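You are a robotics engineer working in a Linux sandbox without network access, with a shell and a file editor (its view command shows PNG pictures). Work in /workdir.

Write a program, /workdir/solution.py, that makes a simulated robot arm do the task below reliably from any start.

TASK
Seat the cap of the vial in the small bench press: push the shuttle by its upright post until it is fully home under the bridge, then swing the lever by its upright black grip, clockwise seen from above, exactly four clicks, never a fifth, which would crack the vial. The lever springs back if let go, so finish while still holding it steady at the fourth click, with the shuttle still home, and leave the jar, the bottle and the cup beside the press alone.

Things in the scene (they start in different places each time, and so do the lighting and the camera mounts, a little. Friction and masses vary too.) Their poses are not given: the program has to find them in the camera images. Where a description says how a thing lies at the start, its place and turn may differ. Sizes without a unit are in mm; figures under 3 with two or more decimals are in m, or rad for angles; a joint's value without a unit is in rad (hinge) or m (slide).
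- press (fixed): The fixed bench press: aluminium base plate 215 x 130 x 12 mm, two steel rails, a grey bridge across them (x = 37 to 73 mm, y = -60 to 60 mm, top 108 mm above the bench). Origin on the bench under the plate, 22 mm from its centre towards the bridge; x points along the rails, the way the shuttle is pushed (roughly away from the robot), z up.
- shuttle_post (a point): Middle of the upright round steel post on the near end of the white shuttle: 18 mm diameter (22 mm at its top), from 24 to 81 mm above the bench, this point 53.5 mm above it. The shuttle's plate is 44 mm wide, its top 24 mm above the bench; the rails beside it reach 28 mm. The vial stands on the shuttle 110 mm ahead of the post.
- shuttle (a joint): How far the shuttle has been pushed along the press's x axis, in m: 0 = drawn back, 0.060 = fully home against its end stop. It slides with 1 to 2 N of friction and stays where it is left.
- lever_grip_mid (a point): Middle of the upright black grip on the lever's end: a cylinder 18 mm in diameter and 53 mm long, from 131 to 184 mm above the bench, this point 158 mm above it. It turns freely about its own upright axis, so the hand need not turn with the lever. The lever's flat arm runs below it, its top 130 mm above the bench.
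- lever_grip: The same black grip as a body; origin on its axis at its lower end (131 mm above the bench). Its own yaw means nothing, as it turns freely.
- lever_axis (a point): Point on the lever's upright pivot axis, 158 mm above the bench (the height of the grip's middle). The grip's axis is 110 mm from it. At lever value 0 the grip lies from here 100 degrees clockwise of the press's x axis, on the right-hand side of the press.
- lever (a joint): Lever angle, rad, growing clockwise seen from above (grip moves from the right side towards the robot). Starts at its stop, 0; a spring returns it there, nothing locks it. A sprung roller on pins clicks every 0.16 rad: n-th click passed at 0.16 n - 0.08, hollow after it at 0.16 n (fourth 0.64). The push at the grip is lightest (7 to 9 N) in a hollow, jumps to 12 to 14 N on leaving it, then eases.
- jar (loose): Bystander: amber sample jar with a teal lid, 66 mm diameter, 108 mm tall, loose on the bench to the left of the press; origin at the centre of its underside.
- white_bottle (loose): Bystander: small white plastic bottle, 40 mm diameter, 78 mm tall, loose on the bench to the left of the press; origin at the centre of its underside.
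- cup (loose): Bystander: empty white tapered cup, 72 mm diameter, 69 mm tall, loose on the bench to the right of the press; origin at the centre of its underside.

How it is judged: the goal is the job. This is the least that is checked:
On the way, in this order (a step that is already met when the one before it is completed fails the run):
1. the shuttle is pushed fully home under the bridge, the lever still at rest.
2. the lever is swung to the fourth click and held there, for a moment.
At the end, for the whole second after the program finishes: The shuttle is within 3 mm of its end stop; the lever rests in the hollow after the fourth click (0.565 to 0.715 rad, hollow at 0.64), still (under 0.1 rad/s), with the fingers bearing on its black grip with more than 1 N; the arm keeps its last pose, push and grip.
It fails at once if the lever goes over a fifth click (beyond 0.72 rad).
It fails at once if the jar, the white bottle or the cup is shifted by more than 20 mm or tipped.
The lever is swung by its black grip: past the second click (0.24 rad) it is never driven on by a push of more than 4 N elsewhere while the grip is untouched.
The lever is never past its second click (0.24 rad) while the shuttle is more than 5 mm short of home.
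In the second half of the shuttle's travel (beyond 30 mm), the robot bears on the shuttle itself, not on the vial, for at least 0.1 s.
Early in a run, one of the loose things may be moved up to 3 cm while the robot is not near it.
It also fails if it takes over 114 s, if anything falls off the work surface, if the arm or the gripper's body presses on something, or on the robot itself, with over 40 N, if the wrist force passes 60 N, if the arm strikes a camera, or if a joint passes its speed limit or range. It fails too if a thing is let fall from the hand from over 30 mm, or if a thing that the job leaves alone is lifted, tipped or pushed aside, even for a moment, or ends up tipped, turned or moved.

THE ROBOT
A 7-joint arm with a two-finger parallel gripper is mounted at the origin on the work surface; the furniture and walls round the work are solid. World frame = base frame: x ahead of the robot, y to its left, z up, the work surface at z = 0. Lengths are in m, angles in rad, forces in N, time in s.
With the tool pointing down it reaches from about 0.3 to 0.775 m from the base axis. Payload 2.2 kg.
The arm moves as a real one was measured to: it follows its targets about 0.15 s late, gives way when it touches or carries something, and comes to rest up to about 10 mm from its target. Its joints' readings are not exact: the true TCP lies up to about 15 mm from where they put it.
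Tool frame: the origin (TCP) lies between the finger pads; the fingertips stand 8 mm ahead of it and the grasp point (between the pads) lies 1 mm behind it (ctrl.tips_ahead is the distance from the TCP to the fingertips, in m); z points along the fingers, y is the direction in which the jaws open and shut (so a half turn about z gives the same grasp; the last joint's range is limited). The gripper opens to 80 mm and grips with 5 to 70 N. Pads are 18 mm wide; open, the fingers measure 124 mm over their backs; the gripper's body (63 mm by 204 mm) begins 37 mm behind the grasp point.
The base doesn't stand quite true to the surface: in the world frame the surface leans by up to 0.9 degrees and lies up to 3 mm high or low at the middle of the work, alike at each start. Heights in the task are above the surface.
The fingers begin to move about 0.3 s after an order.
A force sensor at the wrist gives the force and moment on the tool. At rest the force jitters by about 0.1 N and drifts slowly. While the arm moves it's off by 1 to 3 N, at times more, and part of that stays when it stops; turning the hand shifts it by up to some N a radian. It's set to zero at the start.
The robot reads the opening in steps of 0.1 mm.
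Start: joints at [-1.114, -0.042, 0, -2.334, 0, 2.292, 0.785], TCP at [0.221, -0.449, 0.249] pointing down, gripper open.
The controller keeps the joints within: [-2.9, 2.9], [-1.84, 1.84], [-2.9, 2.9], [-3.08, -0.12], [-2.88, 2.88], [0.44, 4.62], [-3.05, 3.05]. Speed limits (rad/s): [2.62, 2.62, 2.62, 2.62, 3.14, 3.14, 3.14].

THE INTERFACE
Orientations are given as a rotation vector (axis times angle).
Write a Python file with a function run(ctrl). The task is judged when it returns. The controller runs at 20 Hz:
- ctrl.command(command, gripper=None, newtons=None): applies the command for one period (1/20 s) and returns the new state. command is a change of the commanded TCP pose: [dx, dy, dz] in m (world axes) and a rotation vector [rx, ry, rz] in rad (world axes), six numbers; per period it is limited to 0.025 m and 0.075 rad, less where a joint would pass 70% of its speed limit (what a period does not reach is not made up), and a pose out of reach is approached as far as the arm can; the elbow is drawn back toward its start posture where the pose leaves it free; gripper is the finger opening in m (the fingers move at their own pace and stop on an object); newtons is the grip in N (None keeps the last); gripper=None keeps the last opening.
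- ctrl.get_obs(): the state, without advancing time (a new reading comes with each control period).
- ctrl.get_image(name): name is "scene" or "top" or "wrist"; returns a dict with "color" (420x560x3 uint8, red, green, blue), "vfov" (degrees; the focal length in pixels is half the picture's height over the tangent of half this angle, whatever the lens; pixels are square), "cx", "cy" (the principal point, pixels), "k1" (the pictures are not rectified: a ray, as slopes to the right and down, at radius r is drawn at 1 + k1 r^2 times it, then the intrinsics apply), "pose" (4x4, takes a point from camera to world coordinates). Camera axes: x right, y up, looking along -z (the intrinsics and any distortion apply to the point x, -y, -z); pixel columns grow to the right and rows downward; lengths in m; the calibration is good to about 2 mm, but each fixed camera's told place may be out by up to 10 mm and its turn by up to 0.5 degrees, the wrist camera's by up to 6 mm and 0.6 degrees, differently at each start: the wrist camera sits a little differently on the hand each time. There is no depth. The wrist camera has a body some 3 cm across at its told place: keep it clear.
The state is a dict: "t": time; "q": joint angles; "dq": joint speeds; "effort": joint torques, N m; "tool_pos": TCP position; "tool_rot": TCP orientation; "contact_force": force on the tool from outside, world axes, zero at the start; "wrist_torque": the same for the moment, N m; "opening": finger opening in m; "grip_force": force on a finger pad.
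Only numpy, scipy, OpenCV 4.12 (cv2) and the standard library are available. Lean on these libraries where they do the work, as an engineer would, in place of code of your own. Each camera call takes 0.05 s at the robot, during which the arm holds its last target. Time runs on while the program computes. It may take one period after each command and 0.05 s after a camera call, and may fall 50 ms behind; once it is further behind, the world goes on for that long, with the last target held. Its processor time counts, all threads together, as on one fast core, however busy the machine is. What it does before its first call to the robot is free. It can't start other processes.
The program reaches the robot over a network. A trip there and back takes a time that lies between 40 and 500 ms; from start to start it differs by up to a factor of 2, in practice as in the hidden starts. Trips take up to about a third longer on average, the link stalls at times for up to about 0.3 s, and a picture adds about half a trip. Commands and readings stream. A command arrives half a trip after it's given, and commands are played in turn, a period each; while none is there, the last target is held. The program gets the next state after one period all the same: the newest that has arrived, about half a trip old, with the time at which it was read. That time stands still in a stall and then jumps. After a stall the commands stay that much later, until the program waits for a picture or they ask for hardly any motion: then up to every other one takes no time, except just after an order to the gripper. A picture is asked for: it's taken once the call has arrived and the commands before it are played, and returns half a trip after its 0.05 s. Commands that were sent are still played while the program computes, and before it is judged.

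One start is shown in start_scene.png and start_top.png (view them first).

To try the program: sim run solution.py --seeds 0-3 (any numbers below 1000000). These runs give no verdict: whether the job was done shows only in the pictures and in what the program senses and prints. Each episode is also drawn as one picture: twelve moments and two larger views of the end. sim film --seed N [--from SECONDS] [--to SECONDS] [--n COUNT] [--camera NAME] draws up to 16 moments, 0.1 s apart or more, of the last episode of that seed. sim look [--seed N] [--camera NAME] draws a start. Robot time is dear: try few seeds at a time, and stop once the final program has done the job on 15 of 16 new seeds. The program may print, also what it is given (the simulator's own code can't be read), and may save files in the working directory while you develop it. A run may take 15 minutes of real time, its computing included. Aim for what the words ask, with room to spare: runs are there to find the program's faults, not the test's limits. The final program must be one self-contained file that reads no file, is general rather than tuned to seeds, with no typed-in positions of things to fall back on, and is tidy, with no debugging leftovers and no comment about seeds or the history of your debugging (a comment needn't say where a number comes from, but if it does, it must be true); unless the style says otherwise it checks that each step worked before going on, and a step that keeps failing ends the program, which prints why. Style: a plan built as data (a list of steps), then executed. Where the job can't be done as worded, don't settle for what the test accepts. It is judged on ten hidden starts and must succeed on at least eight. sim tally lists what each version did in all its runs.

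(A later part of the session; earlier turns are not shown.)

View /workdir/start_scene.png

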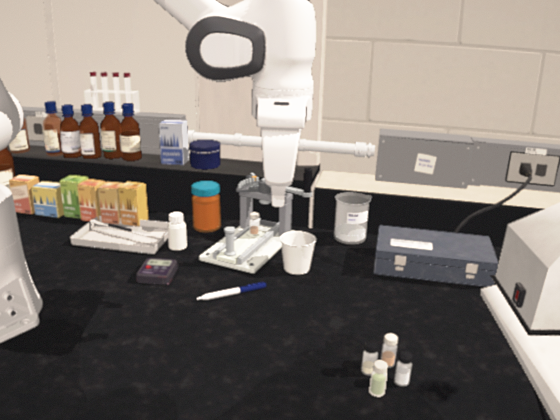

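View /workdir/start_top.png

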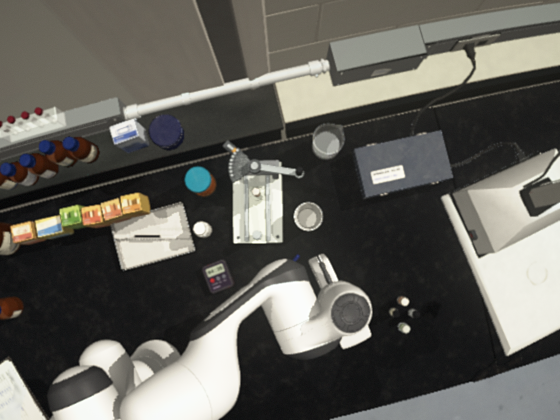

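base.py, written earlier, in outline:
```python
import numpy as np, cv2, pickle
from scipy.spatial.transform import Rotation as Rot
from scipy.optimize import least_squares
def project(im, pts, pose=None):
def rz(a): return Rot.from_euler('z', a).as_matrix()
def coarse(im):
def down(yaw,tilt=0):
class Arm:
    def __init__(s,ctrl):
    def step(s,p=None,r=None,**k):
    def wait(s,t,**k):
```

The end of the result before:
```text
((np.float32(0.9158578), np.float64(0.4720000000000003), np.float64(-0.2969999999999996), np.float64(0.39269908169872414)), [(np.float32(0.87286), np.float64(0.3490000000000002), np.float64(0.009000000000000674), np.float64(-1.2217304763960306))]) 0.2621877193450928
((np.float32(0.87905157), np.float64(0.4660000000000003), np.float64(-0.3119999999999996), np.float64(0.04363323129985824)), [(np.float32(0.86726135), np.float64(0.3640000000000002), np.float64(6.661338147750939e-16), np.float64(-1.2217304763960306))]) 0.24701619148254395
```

```bash
cd /workdir; cat >> base.py <<'E'
def backproject(im,uv,z,pose=None):
    pose=im['pose'] if pose is None else pose
    f = im['color'].shape[0] / 2 / np.tan(np.radians(im['vfov']) / 2)
    d=(np.asarray(uv,float)-[im['cx'],im['cy']])/f; s=d.copy()
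    for _ in range(10): s=d/(1+im['k1']*(s**2).sum(-1,keepdims=True))
    ray=np.stack([s[...,0],-s[...,1],-np.ones_like(s[...,0])],-1)@pose[:3,:3].T
    return pose[:3,3]+ray*((z-pose[2,3])/ray[...,2:])
E
python3 -c "
from base import *
im=pickle.load(open('d/s0_855.pk','rb'))['top']
(s,x,y,a),_=coarse(im);print(x,y,a)
im=pickle.load(open('d/s1_131.pk','rb'))['top']
(s,x,y,a),_=coarse(im);print(x,y,a)
for uv in [(234,149.6),(254.2,165.3),(299,171)]: print((backproject(im,uv,0.135)-[x,y,0])@rz(a))
print(im['color'][147:153,231:238].transpose(2,0,1))
"; cat base.py body1.py > p1.py; sim run p1.py --seeds 0-0
```

```text
0.4720000000000003 -0.2969999999999996 0.39269908169872414
0.4660000000000003 -0.3119999999999996 0.04363323129985824
[0.13013129 0.10403078 0.135     ]
[0.08950826 0.05667367 0.135     ]
[ 0.07095965 -0.05059411  0.135     ]
[[[38 34 25 22 19 15 13]
  [17 13 13 13 12  8 11]
  [ 9 11 10  8 12 13 10]
  [11 11 11 12 11 12 11]
  [12 12  8 14 12 13 10]
  [10 10 13 11 12 12 10]]

 [[35 32 25 21 19 14 14]
  [17 13 14 12 12 11 13]
  [11 12 11  9 13 13 10]
  [11  9 12 14 14 11 12]
  [13 11 11 15 13 13 10]
  [12 11 13 12 14 12 11]]

 [[33 31 23 21 18 14 15]
  [17 12 14 13 12 12 13]
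  [11 12 12 11 15 14 11]
  [11 11 12 14 14 12 11]
  [13 12 10 15 13 14 13]
  [12 11 15 13 14 13 11]]]
seed 0: ran (30.35 s, 0.24 s of it while the program computed)
  peaks (forces smoothed over 0.04 s; joint_speed as a share of its limit): {'wrist_N': 1.17, 'joint_speed': 0.31}
  printed:
    0.8791545 0.4660000000000003 -0.3119999999999996 0.04363323129985824 [(np.float32(0.8671932), np.float64(0.3640000000000002), np.float64(6.661338147750939e-16), np.float64(-1.2217304763960306))]
    5.9 [-0.      0.0018 -0.0008] [-0.0046 -0.0228 -0.0172] [-1.  -0.3  0.1] [-0.7   0.11  0.13 -2.04 -0.01  2.17  0.2 ]
    10.7583 [ 0.0052 -0.0031 -0.0037] [-0.0012  0.0016 -0.0138] [-0.8 -1.7  0. ] [-0.63  0.06  0.07 -2.1  -0.01  2.16 -1.2 ]
    18.1583 [-0.0024  0.001  -0.0006] [-0.0164 -0.0035  0.0164] [-0.   0.1  0.1] [-0.59  0.09 -0.05 -2.06 -0.01  2.16  1.29]
    22.5917 [ 0.002  -0.0005 -0.004 ] [ 0.0135  0.021  -0.0013] [-0.7 -0.   0. ] [-0.66  0.04 -0.01 -2.45  0.43  2.66 -0.29]
    27.425 [ 0.0007  0.0029 -0.0001] [-0.0044 -0.0215 -0.0185] [-1.  -1.1 -0. ] [-0.69  0.4   0.   -1.76  0.01  2.18 -1.03]
seed 0 drawn, picture: /workdir/pics/film_3_0.png
1 run
```

```bash
cd /workdir; ls d; python3 -c "
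from base import *
import glob
d=pickle.load(open(glob.glob('d/v_*')[0],'rb'))
a=[v['color'][...,::-1] for v in d['views']]+[d['scene2']['color'][...,::-1]]
cv2.imwrite('m.png',np.vstack([np.hstack(a[:2]),np.hstack(a[2:4]),np.hstack(a[4:])]))
cv2.imwrite('m2.png',cv2.resize(a[0],None,fx=2.5,fy=2.5,interpolation=cv2.INTER_CUBIC))
"
```

View /workdir/m.png

View /workdir/m2.png

```text
s0_855.pk
s1_131.pk
v_4829.pk
```

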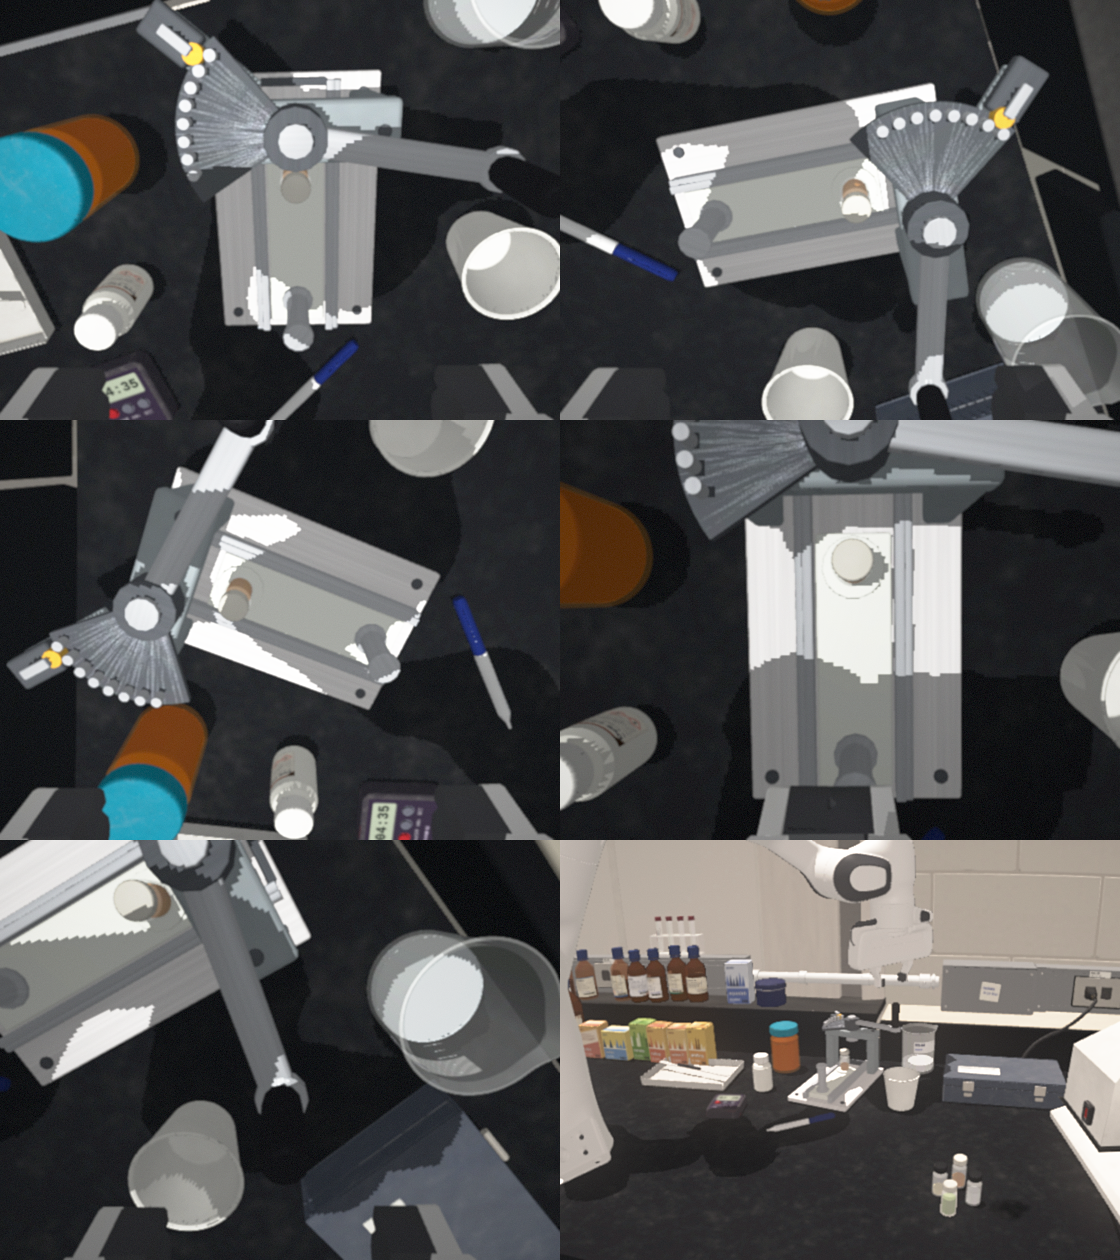

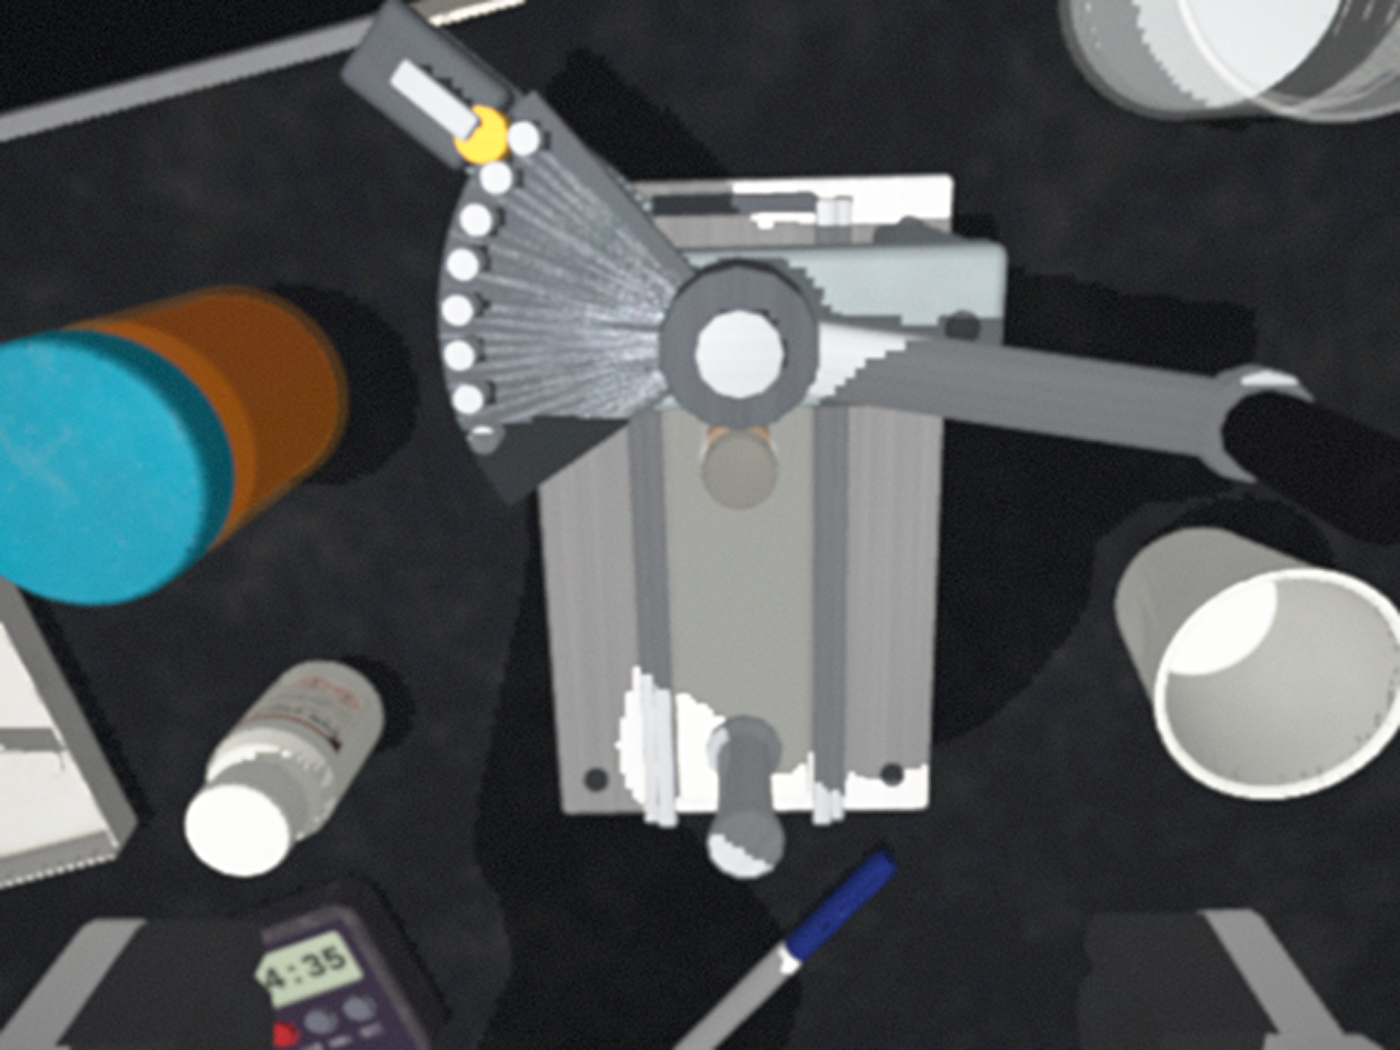

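```bash
cd /workdir; cat > fit0.py <<'E'
from base import *
import glob
from scipy.ndimage import map_coordinates, gaussian_filter1d
d=pickle.load(open(glob.glob('d/v_*')[0],'rb'))
V=d['views']
def T(v):
    M=np.eye(4);M[:3,:3]=Rot.from_rotvec(v[3:6]).as_matrix();M[:3,3]=v[:3];return M
for v in V:
    o=v['obs']; print(np.round(np.linalg.inv(T(np.r_[o['tool_pos'],o['tool_rot']]))@v['pose'],4)[:3].ravel())
obs={ 'c_nl':{0:(225.6,325),1:(96.5,137),2:(439.5,153),3:(192,378)},
'c_nr':{0:(371.5,323),1:(146,287),2:None,3:(402,378),4:(45,246)},
'c_fr':{0:(381,70),2:(177,46),4:(311,97)},
'c_fl':{1:(373,84)},
's_l':{0:(238.3,311.4),1:(118.5,152.5),2:(360,273),3:(212,356.5)},
's_r':{0:(356.6,309.5),1:(157,272),2:(416.5,164),3:(380.5,356),4:(47,222.5)},
'hub':{0:(295.5,141),1:(379.5,231),2:(139.5,193)},
'roll':{0:(192.5,53.5),1:(443,118),2:(52,238.5)},
'post':{0:(298,336),1:(134.5,241),2:(383,245)},
'vial':{0:(295.5,187.5),1:(296,205),2:(234,185),3:(292.5,139),4:(134,59)},
'end':{0:(504,169),1:(369,392),4:(281,259)},
}
obs['c_nl'][2]=(372,289.5); obs['c_nr'][2]=(439.5,153)
known={'c_nl':(-.1295,.065,.012),'c_nr':(-.1295,-.065,.012),'c_fr':(.0855,-.065,.012),'c_fl':(.0855,.065,.012)}
un=[k for k in obs if k not in known]
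x,y,yaw=d['c']
def res(p):
    P=T(np.r_[x,y,0,0,0,yaw]+p[:6]); H=T(p[6:12]); r=[p[3:5]/0.01,p[6:9]/0.004,p[9:12]/0.006]
    pts=dict(known,**{k:p[12+3*i:15+3*i] for i,k in enumerate(un)})
    e=p[12+3*len(un):].reshape(-1,6); r+=[(e[:,:3]/0.001).ravel(),(e[:,3:]/0.002).ravel()]
    for k in obs:
        for i,uv in obs[k].items():
            r.append((project(V[i],np.array(pts[k]),np.linalg.inv(P)@V[i]['pose']@H@T(e[i]))-uv)/0.6)
    return np.concatenate(r)
s=least_squares(res,np.zeros(12+3*len(un)+30));p=s.x
np.set_printoptions(precision=1,suppress=True,linewidth=150)
print(p[:6]*1000,p[6:12]*1000)
for i,k in enumerate(un):print(k,p[12+3*i:15+3*i]*1000)
print(p[-30:].reshape(-1,6)*1000); print(s.fun[38:])
E
python3 fit0.py
```

```text
[-7.000e-04  9.363e-01  3.512e-01  7.560e-02  1.000e+00  3.000e-04
  1.200e-03  6.600e-03  1.000e-03  3.512e-01 -9.363e-01 -8.430e-02]
[-4.000e-04  9.362e-01  3.514e-01  7.570e-02  1.000e+00  3.000e-04
  4.000e-04  6.600e-03  3.000e-04  3.514e-01 -9.362e-01 -8.430e-02]
[-1.000e-04  9.362e-01  3.516e-01  7.560e-02  1.000e+00 -0.000e+00
  4.000e-04  6.400e-03  4.000e-04  3.516e-01 -9.362e-01 -8.430e-02]
[-4.000e-04  9.361e-01  3.516e-01  7.570e-02  1.000e+00  2.000e-04
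  5.000e-04  6.600e-03  4.000e-04  3.516e-01 -9.361e-01 -8.420e-02]
[-6.000e-04  9.361e-01  3.516e-01  7.560e-02  1.000e+00  4.000e-04
  5.000e-04  6.600e-03  4.000e-04  3.516e-01 -9.361e-01 -8.420e-02]
[ -1.1 -12.3   9.7 -11.   -0.1   4.7] [-1.7  0.5  1.6  9.4 -2.9 -5.9]
s_l [-114.    52.2   15.7]
s_r [-113.8  -51.2   16.9]
hub [ 57.    1.5 138.4]
roll [ 99.1  51.8 124. ]
post [-96.6   1.1  79.5]
vial [13.2  1.2 68.8]
end [  37.9 -107.5  131.1]
[[-1.1  0.5 -0.4 -1.5  0.4  1.8]
 [-1.1 -0.2 -0.1  1.6 -0.3  0.2]
 [-0.2 -0.4  0.2  0.1  1.4 -2.2]
 [ 1.7 -0.2 -0.4 -0.1 -2.6  1.3]
 [ 0.7  0.2  0.8  1.   0.7 -1.8]]
[ 0.1  0.6 -1.   2.9 -3.4 -0.5  1.5  0.5 -0.6 -1.  -0.7 -1.3  1.4  0.1 -0.4  0.  -0.8 -0.4  0.7 -0.   1.   0.3  0.7 -0.4  1.  -1.6  0.5  1.   0.8
 -0.6  1.   0.2 -0.3 -0.7  0.4  1.   0.3 -0.9 -0.8 -0.9  0.5  0.4 -0.4 -0.6 -0.5 -1.  -0.2  0.8  0.6  0.4  0.3  0.6 -0.1 -0.5 -0.7 -0.3  0.5 -0.
  1.1 -0.5  1.   0.9 -0.8 -0.5 -1.1  0.8 -0.7 -0.1 -0.5 -0.1  0.3  0.7 -0.6 -0.3 -0.3  0.5  0.2  0.2]
```

```bash
cd /workdir; mkdir -p tops; for s in $(seq 0 19); do f=$(sim look --seed $s --camera top | awk '{print $2}'); cp $f tops/$s.png; done; python3 -c "
import cv2,numpy as np
a=[cv2.resize(cv2.imread('tops/%d.png'%i)[100:300,170:380],None,fx=1.5,fy=1.5) for i in range(20)]
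cv2.imwrite('m.png',np.vstack([np.hstack(a[i:i+5]) for i in range(0,20,5)]))"; sim tally
```

View /workdir/m.png

```text
version 1, p0.py: 2 runs, on seeds 0-1; peak wrist force 0 N, highest fall 0 mm, largest shift of a thing to be left alone 0 mm
version 2, p1.py: 1 runs, on seeds 0; peak wrist force 1 N, highest fall 0 mm, largest shift of a thing to be left alone 0 mm
The program as it stands hasn't run.
```

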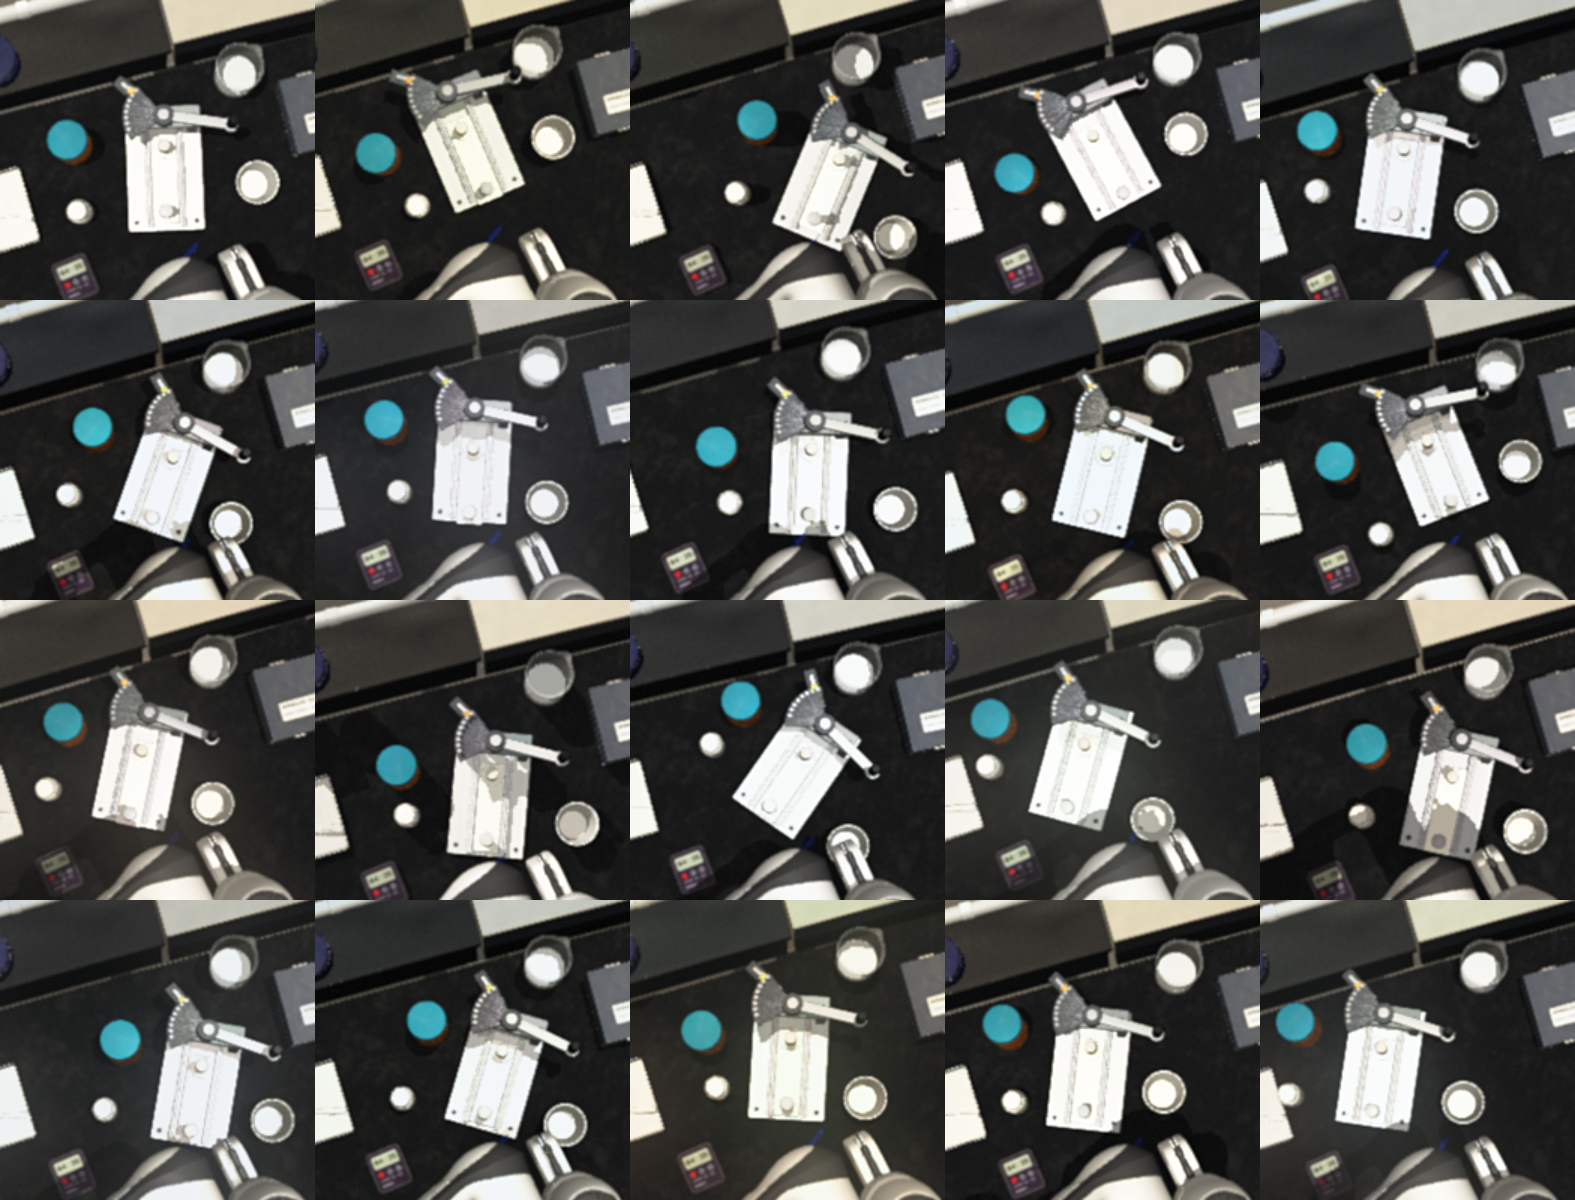

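```bash
cd /workdir; cat > part1.py <<'E'
"""Seat a vial's cap in the bench press: push the shuttle home, then swing the lever four clicks.

The press is found roughly in the top camera and then measured with the wrist camera, whose
mount is calibrated in the same fit. All motions are planned in the press's frame.
"""
import cv2
import numpy as np
from scipy.ndimage import gaussian_filter1d, map_coordinates
from scipy.optimize import least_squares
from scipy.spatial.transform import Rotation

RATE = 20  # control periods per second

# The press in its own frame (m, rad).
PLATE_NEAR, PLATE_FAR, PLATE_HALF, PLATE_TOP = -0.1295, 0.0855, 0.065, 0.012
PIVOT = np.array([0.055, 0.0, 0.0])
LEVER_LENGTH, LEVER_REST = 0.110, np.radians(-100)
LEVER_HALF, LEVER_TOP, LEVER_THICK = 0.008, 0.130, 0.008
LEVER_END_RADIUS = 0.012
GRIP_DIAMETER = 0.018
POST_HOME, POST_RADIUS, SHUTTLE_TRAVEL = -0.055, 0.009, 0.060
CLICK = 0.16


class StepFailed(Exception):
    """A step did not reach its goal."""


# ---------------------------------------------------------------- geometry

def transform(position=(0, 0, 0), rotvec=(0, 0, 0)):
    matrix = np.eye(4)
    matrix[:3, :3] = cv2.Rodrigues(np.array(rotvec, float))[0]
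    matrix[:3, 3] = position
    return matrix


def apply(matrix, points):
    return np.asarray(points) @ matrix[:3, :3].T + matrix[:3, 3]


def heading(angle):
    return np.array([np.cos(angle), np.sin(angle), 0.0])


def project(image, camera, points):
    """Pixels of points given in the same frame as the camera pose."""
    local = (points - camera[:3, 3]) @ camera[:3, :3]
    slopes = local[..., :2] * [1, -1] / -local[..., 2:]
    slopes = slopes * (1 + image["k1"] * (slopes ** 2).sum(-1, keepdims=True))
    focal = image["color"].shape[0] / 2 / np.tan(np.radians(image["vfov"]) / 2)
    return slopes * focal + [image["cx"], image["cy"]]


def edge(start, end, normal, thickness):
    """Rows of (point on a top edge, outward normal, thickness of the part), 4 mm apart."""
    count = int(np.linalg.norm(np.subtract(end, start)) / 0.004) + 1
    return np.array([[*point, *normal, thickness] for point in np.linspace(start, end, count)])


def plate_outline():
    """The stretches of the plate's rim that the shuttle and the bridge leave free."""
    parts = []
    for side in (1, -1):
        y, z = side * PLATE_HALF, PLATE_TOP
        parts += [edge((PLATE_NEAR + 0.004, y, z), (0.01, y, z), (0, side, 0), z),
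                  edge((PLATE_NEAR, side * 0.038, z), (PLATE_NEAR, side * 0.062, z), (-1, 0, 0), z)]
    return np.vstack(parts)


def lever_outline(angle=0.0):
    """Both sides of the outer part of the lever's arm, and the rim of its round end."""
    direction = LEVER_REST - angle
    along, across = heading(direction), heading(direction + np.pi / 2)
    pivot = PIVOT + [0, 0, LEVER_TOP]
    parts = []
    for side in (1, -1):
        root = pivot + side * LEVER_HALF * across
        parts.append(edge(root + 0.062 * along, root + 0.096 * along, side * across, LEVER_THICK))
        for turn in np.linspace(1.3, 2.1, 4):
            normal = heading(direction + side * turn)
            point = pivot + LEVER_LENGTH * along + LEVER_END_RADIUS * normal
            parts.append([[*point, *normal, LEVER_THICK]])
    return np.vstack(parts)


# ---------------------------------------------------------------- vision

def grey(image):
    return image["color"].mean(2, dtype=np.float32)


def above_bench(levels, image):
    """0 for the black bench, 1 for anything clearly lighter, whether lit or in shadow."""
    bench = np.percentile(grey(image)[::4, ::4], 25)
    return np.clip((levels - bench - 10) / 55, 0, 1)


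def match_press(image, x_range, y_range, yaws):
    """Best upright press pose on a grid, and its score (1 = the whole outline is seen)."""
    cell, reach = 0.003, 50
    xs, ys = (np.arange(low - reach * cell, high + reach * cell, cell) for low, high in (x_range, y_range))
    x, y = np.meshgrid(xs, ys, indexing="ij")
    layers = []
    for outline, weight in ((plate_outline(), 0.7), (lever_outline(), 0.3)):
        plane = np.stack([x, y, np.full_like(x, outline[0, 2])], -1)
        pixels = project(image, image["pose"], plane).astype(np.float32)
        flat = cv2.remap(grey(image), pixels, None, cv2.INTER_LINEAR)
        layers.append((above_bench(flat, image).astype(np.float32), outline, weight / len(outline)))
    best = (-np.inf, None)
    for yaw in yaws:
        turn, score = transform(rotvec=(0, 0, yaw)), 0
        for flat, outline, weight in layers:
            kernel = np.zeros((2 * reach + 1,) * 2, np.float32)
            for offset in (-0.006, -0.003, 0.003, 0.006):
                cells = apply(turn, outline[:, :3] + offset * outline[:, 3:6])[:, :2] / cell
                np.add.at(kernel, tuple(np.rint(cells).astype(int).T + reach), -np.sign(offset) * weight / 2)
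            score = score + cv2.matchTemplate(flat, kernel, cv2.TM_CCORR)
        i, j = np.unravel_index(score.argmax(), score.shape)
        if score[i, j] > best[0]:
            best = (score[i, j], transform((xs[i + reach], ys[j + reach], 0), (0, 0, yaw)))
    return best


def find_edges(image, camera, outline, window):
    """Light-to-dark steps within `window` pixels of the outline, for a camera in the press's frame.

    Returns the model points, the pixels where they were found and the search directions.
    """
    points, normals = outline[:, :3].copy(), outline[:, 3:6]
    side_in_view = ((camera[:3, 3] - points) * normals).sum(1) > 0
    points[:, 2] -= side_in_view * outline[:, 6]
    pixels = project(image, camera, points)
    along = project(image, camera, points + 0.001 * np.cross(normals, [0, 0, 1])) - pixels
    along /= np.linalg.norm(along, axis=1, keepdims=True)
    out = along[:, ::-1] * [1, -1]
    out *= np.sign(((project(image, camera, points + 0.001 * normals) - pixels) * out).sum(1))[:, None]

    steps = np.arange(-window - 3, window + 3.01, 0.25)
    lines = pixels[:, None] + steps[:, None] * out[:, None]
    levels = grey(image)
    profiles = np.mean([map_coordinates(levels, (lines + k * along[:, None]).T[::-1], order=1, mode="nearest").T
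                        for k in (-1.5, 0, 1.5)], 0)
    fall = -gaussian_filter1d(above_bench(profiles, image), 4, order=1) * (abs(steps) <= window)
    near = abs(steps - steps[fall.argmax(1), None]) <= 2
    offsets = steps[(-gaussian_filter1d(profiles, 3, order=1) * near).argmax(1)]
    inside = ((lines >= 0) & (lines < levels.shape[::-1])).all((1, 2))
    keep = inside & (fall.max(1) > 0.03)
    return points[keep], (pixels + offsets[:, None] * out)[keep], out[keep]


def edge_errors(image, camera, edges):
    points, pixels, out = edges
    return ((project(image, camera, points) - pixels) * out).sum(1)


class PressFit:
    """The press's pose from wrist pictures, fitted together with the error of the camera's mount
    and a small error of the arm's pose in each picture."""

    PRESS_SIGMA = [0.03] * 3 + [0.015, 0.015, 0.2]
    MOUNT_SIGMA = [0.0035] * 3 + [0.006] * 3
    ARM_SIGMA = [0.0007] * 3 + [0.0015] * 3
    OUTLINE = np.vstack([plate_outline(), lever_outline()])

    def __init__(self, guess):
        self.guess = guess
        self.images = []
        self.values = np.zeros((2, 6))  # rows: press, mount, then one per picture

    @property
    def pose(self):
        return self.guess @ transform(self.values[0, :3], self.values[0, 3:])

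    def cameras(self, values):
        press, mount, *arms = (transform(row[:3], row[3:]) for row in values)
        to_press = np.linalg.inv(self.guess @ press)
        return [to_press @ image["pose"] @ mount @ arm for image, arm in zip(self.images, arms)]

    def add(self, image):
        """Refit with one more picture; it is refused if it does not agree with the model."""
        before = self.values
        self.images.append(image)
        self.values = np.vstack([before, np.zeros(6)])
        sigma = np.array([self.PRESS_SIGMA, self.MOUNT_SIGMA] + [self.ARM_SIGMA] * len(self.images))
        for window in (14, 6, 3):
            windows = [3] * (len(self.images) - 1) + [window]
            edges = [find_edges(view, camera, self.OUTLINE, size)
                     for view, camera, size in zip(self.images, self.cameras(self.values), windows)]

            def residuals(scaled):
                cameras = self.cameras(scaled.reshape(-1, 6) * sigma)
                errors = np.concatenate(list(map(edge_errors, self.images, cameras, edges)))
                return np.r_[errors / (1 + (4 * errors / window) ** 2) ** 0.35, scaled]

            result = least_squares(residuals, (self.values / sigma).ravel(), max_nfev=12, ftol=1e-3)
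            self.values = result.x.reshape(-1, 6) * sigma
        errors = edge_errors(image, self.cameras(self.values)[-1], edges[-1])
        if (abs(errors) < 1.5).sum() < 40:
            self.images.pop()
            self.values = before
            raise StepFailed("the wrist picture does not match the press's outline")
E
cat > t1.py <<'E'
from part1 import *
import pickle,glob,time
np.set_printoptions(precision=1,suppress=True,linewidth=150)
im=pickle.load(open('d/s1_131.pk','rb'))['top']; out=[]
for i in range(20):
    im['color']=cv2.imread('tops/%d.png'%i)[...,::-1].copy()
    t=time.process_time();s,P=match_press(im,(0.25,0.75),(-0.6,0.3),np.radians(np.arange(-70,71,2.5)))
    s2,_=match_press(im,(0.25,0.75),(-0.12,0.3),np.radians(np.arange(-70,71,2.5)))
    print(i,round(s,2),round(s2,2),P[:2,3]*1000,np.degrees(np.arctan2(P[1,0],P[0,0])),time.process_time()-t)
E
cat > t2.py <<'E'
from part1 import *
import pickle,glob,time
np.set_printoptions(precision=1,suppress=True,linewidth=150)
def draw(fit):
    o=[]
    for im,c in zip(fit.images,fit.cameras(fit.values)):
        a=cv2.resize(im['color'][...,::-1],None,fx=1.5,fy=1.5); e=find_edges(im,c,fit.OUTLINE,3); r=edge_errors(im,c,e)
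        for p,x in zip(project(im,c,e[0]),r): cv2.circle(a,tuple(np.rint((p+.5)*1.5-.5).astype(int)),1,(0,255,0) if abs(x)<1.5 else (0,0,255),-1)
        L=e[0][:,2]>.1
        print(len(r),(abs(r)<1.5).sum(),np.median(r[~L]),np.std(r[~L]),r[L]); o.append(a)
    while len(o)<4:o.append(o[0]*0)
    cv2.imwrite('m.png',np.vstack([np.hstack(o[:2]),np.hstack(o[2:4])]))
if __name__=='__main__':
  d=pickle.load(open(glob.glob('d/v_*')[0],'rb'));x,y,yaw=d['c'];V=d['views']
  s,P=match_press(V[2],(x-.04,x+.04),(y-.04,y+.04),yaw+np.radians(np.arange(-8,8.1,1)));print(s,P[:3,3]*1000)
  f=PressFit(P)
  for i in (2,1,0,4):
    t=time.process_time();f.add(V[i]);print(f.pose[:3,3]*1000,time.process_time()-t);print(f.values*1000)
  draw(f)
E
export OMP_NUM_THREADS=1; python3 t1.py; python3 t2.py
```

View /workdir/m.png

```text
0 0.7 0.4 [ 469. -309.] 5.0 0.32223590999999996
1 0.77 0.43 [ 514. -282.] 22.500000000000004 0.30744253
2 0.81 0.53 [ 448. -381.] -22.500000000000004 0.30645056000000004
3 0.84 0.44 [ 502. -285.] 27.5 0.30303951000000007
4 0.69 0.48 [ 463. -273.] -7.499999999999999 0.30228248999999985
5 0.88 0.52 [ 463. -327.] -20.0 0.3082295599999998
6 0.72 0.44 [ 484. -303.] -5.0 0.3091558090000004
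7 0.76 0.41 [ 460. -336.] 0.0 0.30653410000000036
8 0.79 0.51 [ 469. -306.] -12.5 0.31014918999999974
9 0.82 0.47 [ 490. -318.] 22.500000000000004 0.31393957000000006
10 0.77 0.38 [ 478. -276.] -12.5 0.30809779000000015
11 0.73 0.42 [ 427. -330.] -2.5 0.30834187999999996
12 0.89 0.43 [ 466. -330.] -35.0 0.30629921999999965
13 0.64 0.38 [ 478. -270.] -14.999999999999998 0.30715763000000074
14 0.73 0.37 [ 430. -363.] -12.5 0.30800994999999975
15 0.6 0.43 [ 445. -372.] -7.499999999999999 0.30789542000000036
16 0.87 0.51 [ 466. -351.] -17.5 0.3096151599999999
17 0.7 0.44 [ 487. -303.] 0.0 0.3060706599999996
18 0.85 0.44 [ 469. -279.] -5.0 0.30390697800000055
19 0.67 0.42 [ 475. -237.] -7.499999999999999 0.3012466200000006
0.644935 [ 459. -319.    0.]
[ 462.7 -319.9    8.2] 0.057271959999999955
[[ 3.7 -1.1  8.2 -6.8  8.8 -9.6]
 [ 0.   0.  -0.1 -0.5  1.5  0.6]
 [ 0.   0.  -0.  -0.   0.1  0. ]]
[ 465.3 -324.3    8.6] 0.09155341
[[  6.   -5.7   8.6 -14.1  16.6 -13.2]
 [ -3.6   3.5   1.2   2.5  -6.3  -3.6]
 [ -0.   -0.1   0.5  -0.3  -0.   -0.3]
 [ -0.1   0.2  -0.5   0.4  -0.4   0.1]]
[ 465.5 -324.3    9.6] 0.13451857
[[  6.2  -5.7   9.6 -14.6  15.4 -13.7]
 [ -3.2   4.6   1.5  -0.8  -5.3  -3.3]
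 [  0.   -0.2   0.8  -0.3   0.1  -0.5]
 [ -0.1   0.2  -0.4   0.3  -0.5  -0.2]
 [ -0.1   0.2  -0.3  -0.1   0.1   0.4]]
[ 465.1 -324.4    9.1] 0.19502470000000005
[[  5.7  -5.8   9.1 -16.2  15.1 -17.6]
 [ -2.6   4.1   1.    0.3  -4.   -7.1]
 [  0.1  -0.1   0.6  -0.2  -0.   -0.5]
 [ -0.5   0.2  -0.5   0.4   0.1  -0.4]
 [ -0.2   0.1  -0.3  -0.3   0.3   0.4]
 [  0.6  -0.1   0.2   0.1  -0.6   0. ]]
96 94 0.0 0.18816187956352826 [0.5 0.5 0.5 0.5 0.7 0.5 0.2 0.3 0.3 0.3 2.  1.7 1.2 0.8]
108 108 0.0 0.1911757976413544 [ 0.2  0.3  0.2  0.2  0.   0.2  0.   0.3  0.3 -0.5  0.   0.2  0.5  0.5  0.2  0.5  0.7  0.7  0.5  0.5  0.8  0.7  0.5  1.   1.2  1.5]
103 102 0.0 0.1958015942218101 [0.3 0.2 0.3 0.  0.3 0.3 0.3 0.  0.  0.  2.2 0.3 0.7 0.  0.  0.  0.  0.  0.2 0.  0.  0.2 0.5 0.  0.5]
68 67 0.0 0.32672142600528253 [ 0.   0.   0.2  0.   0.   0.   0.   0.5  0.5  0.5  0.5  0.   0.   0.   0.3  0.2  0.2  0.3  0.   0.2  0.2  0.2  0.5  0.  -0.3]
```

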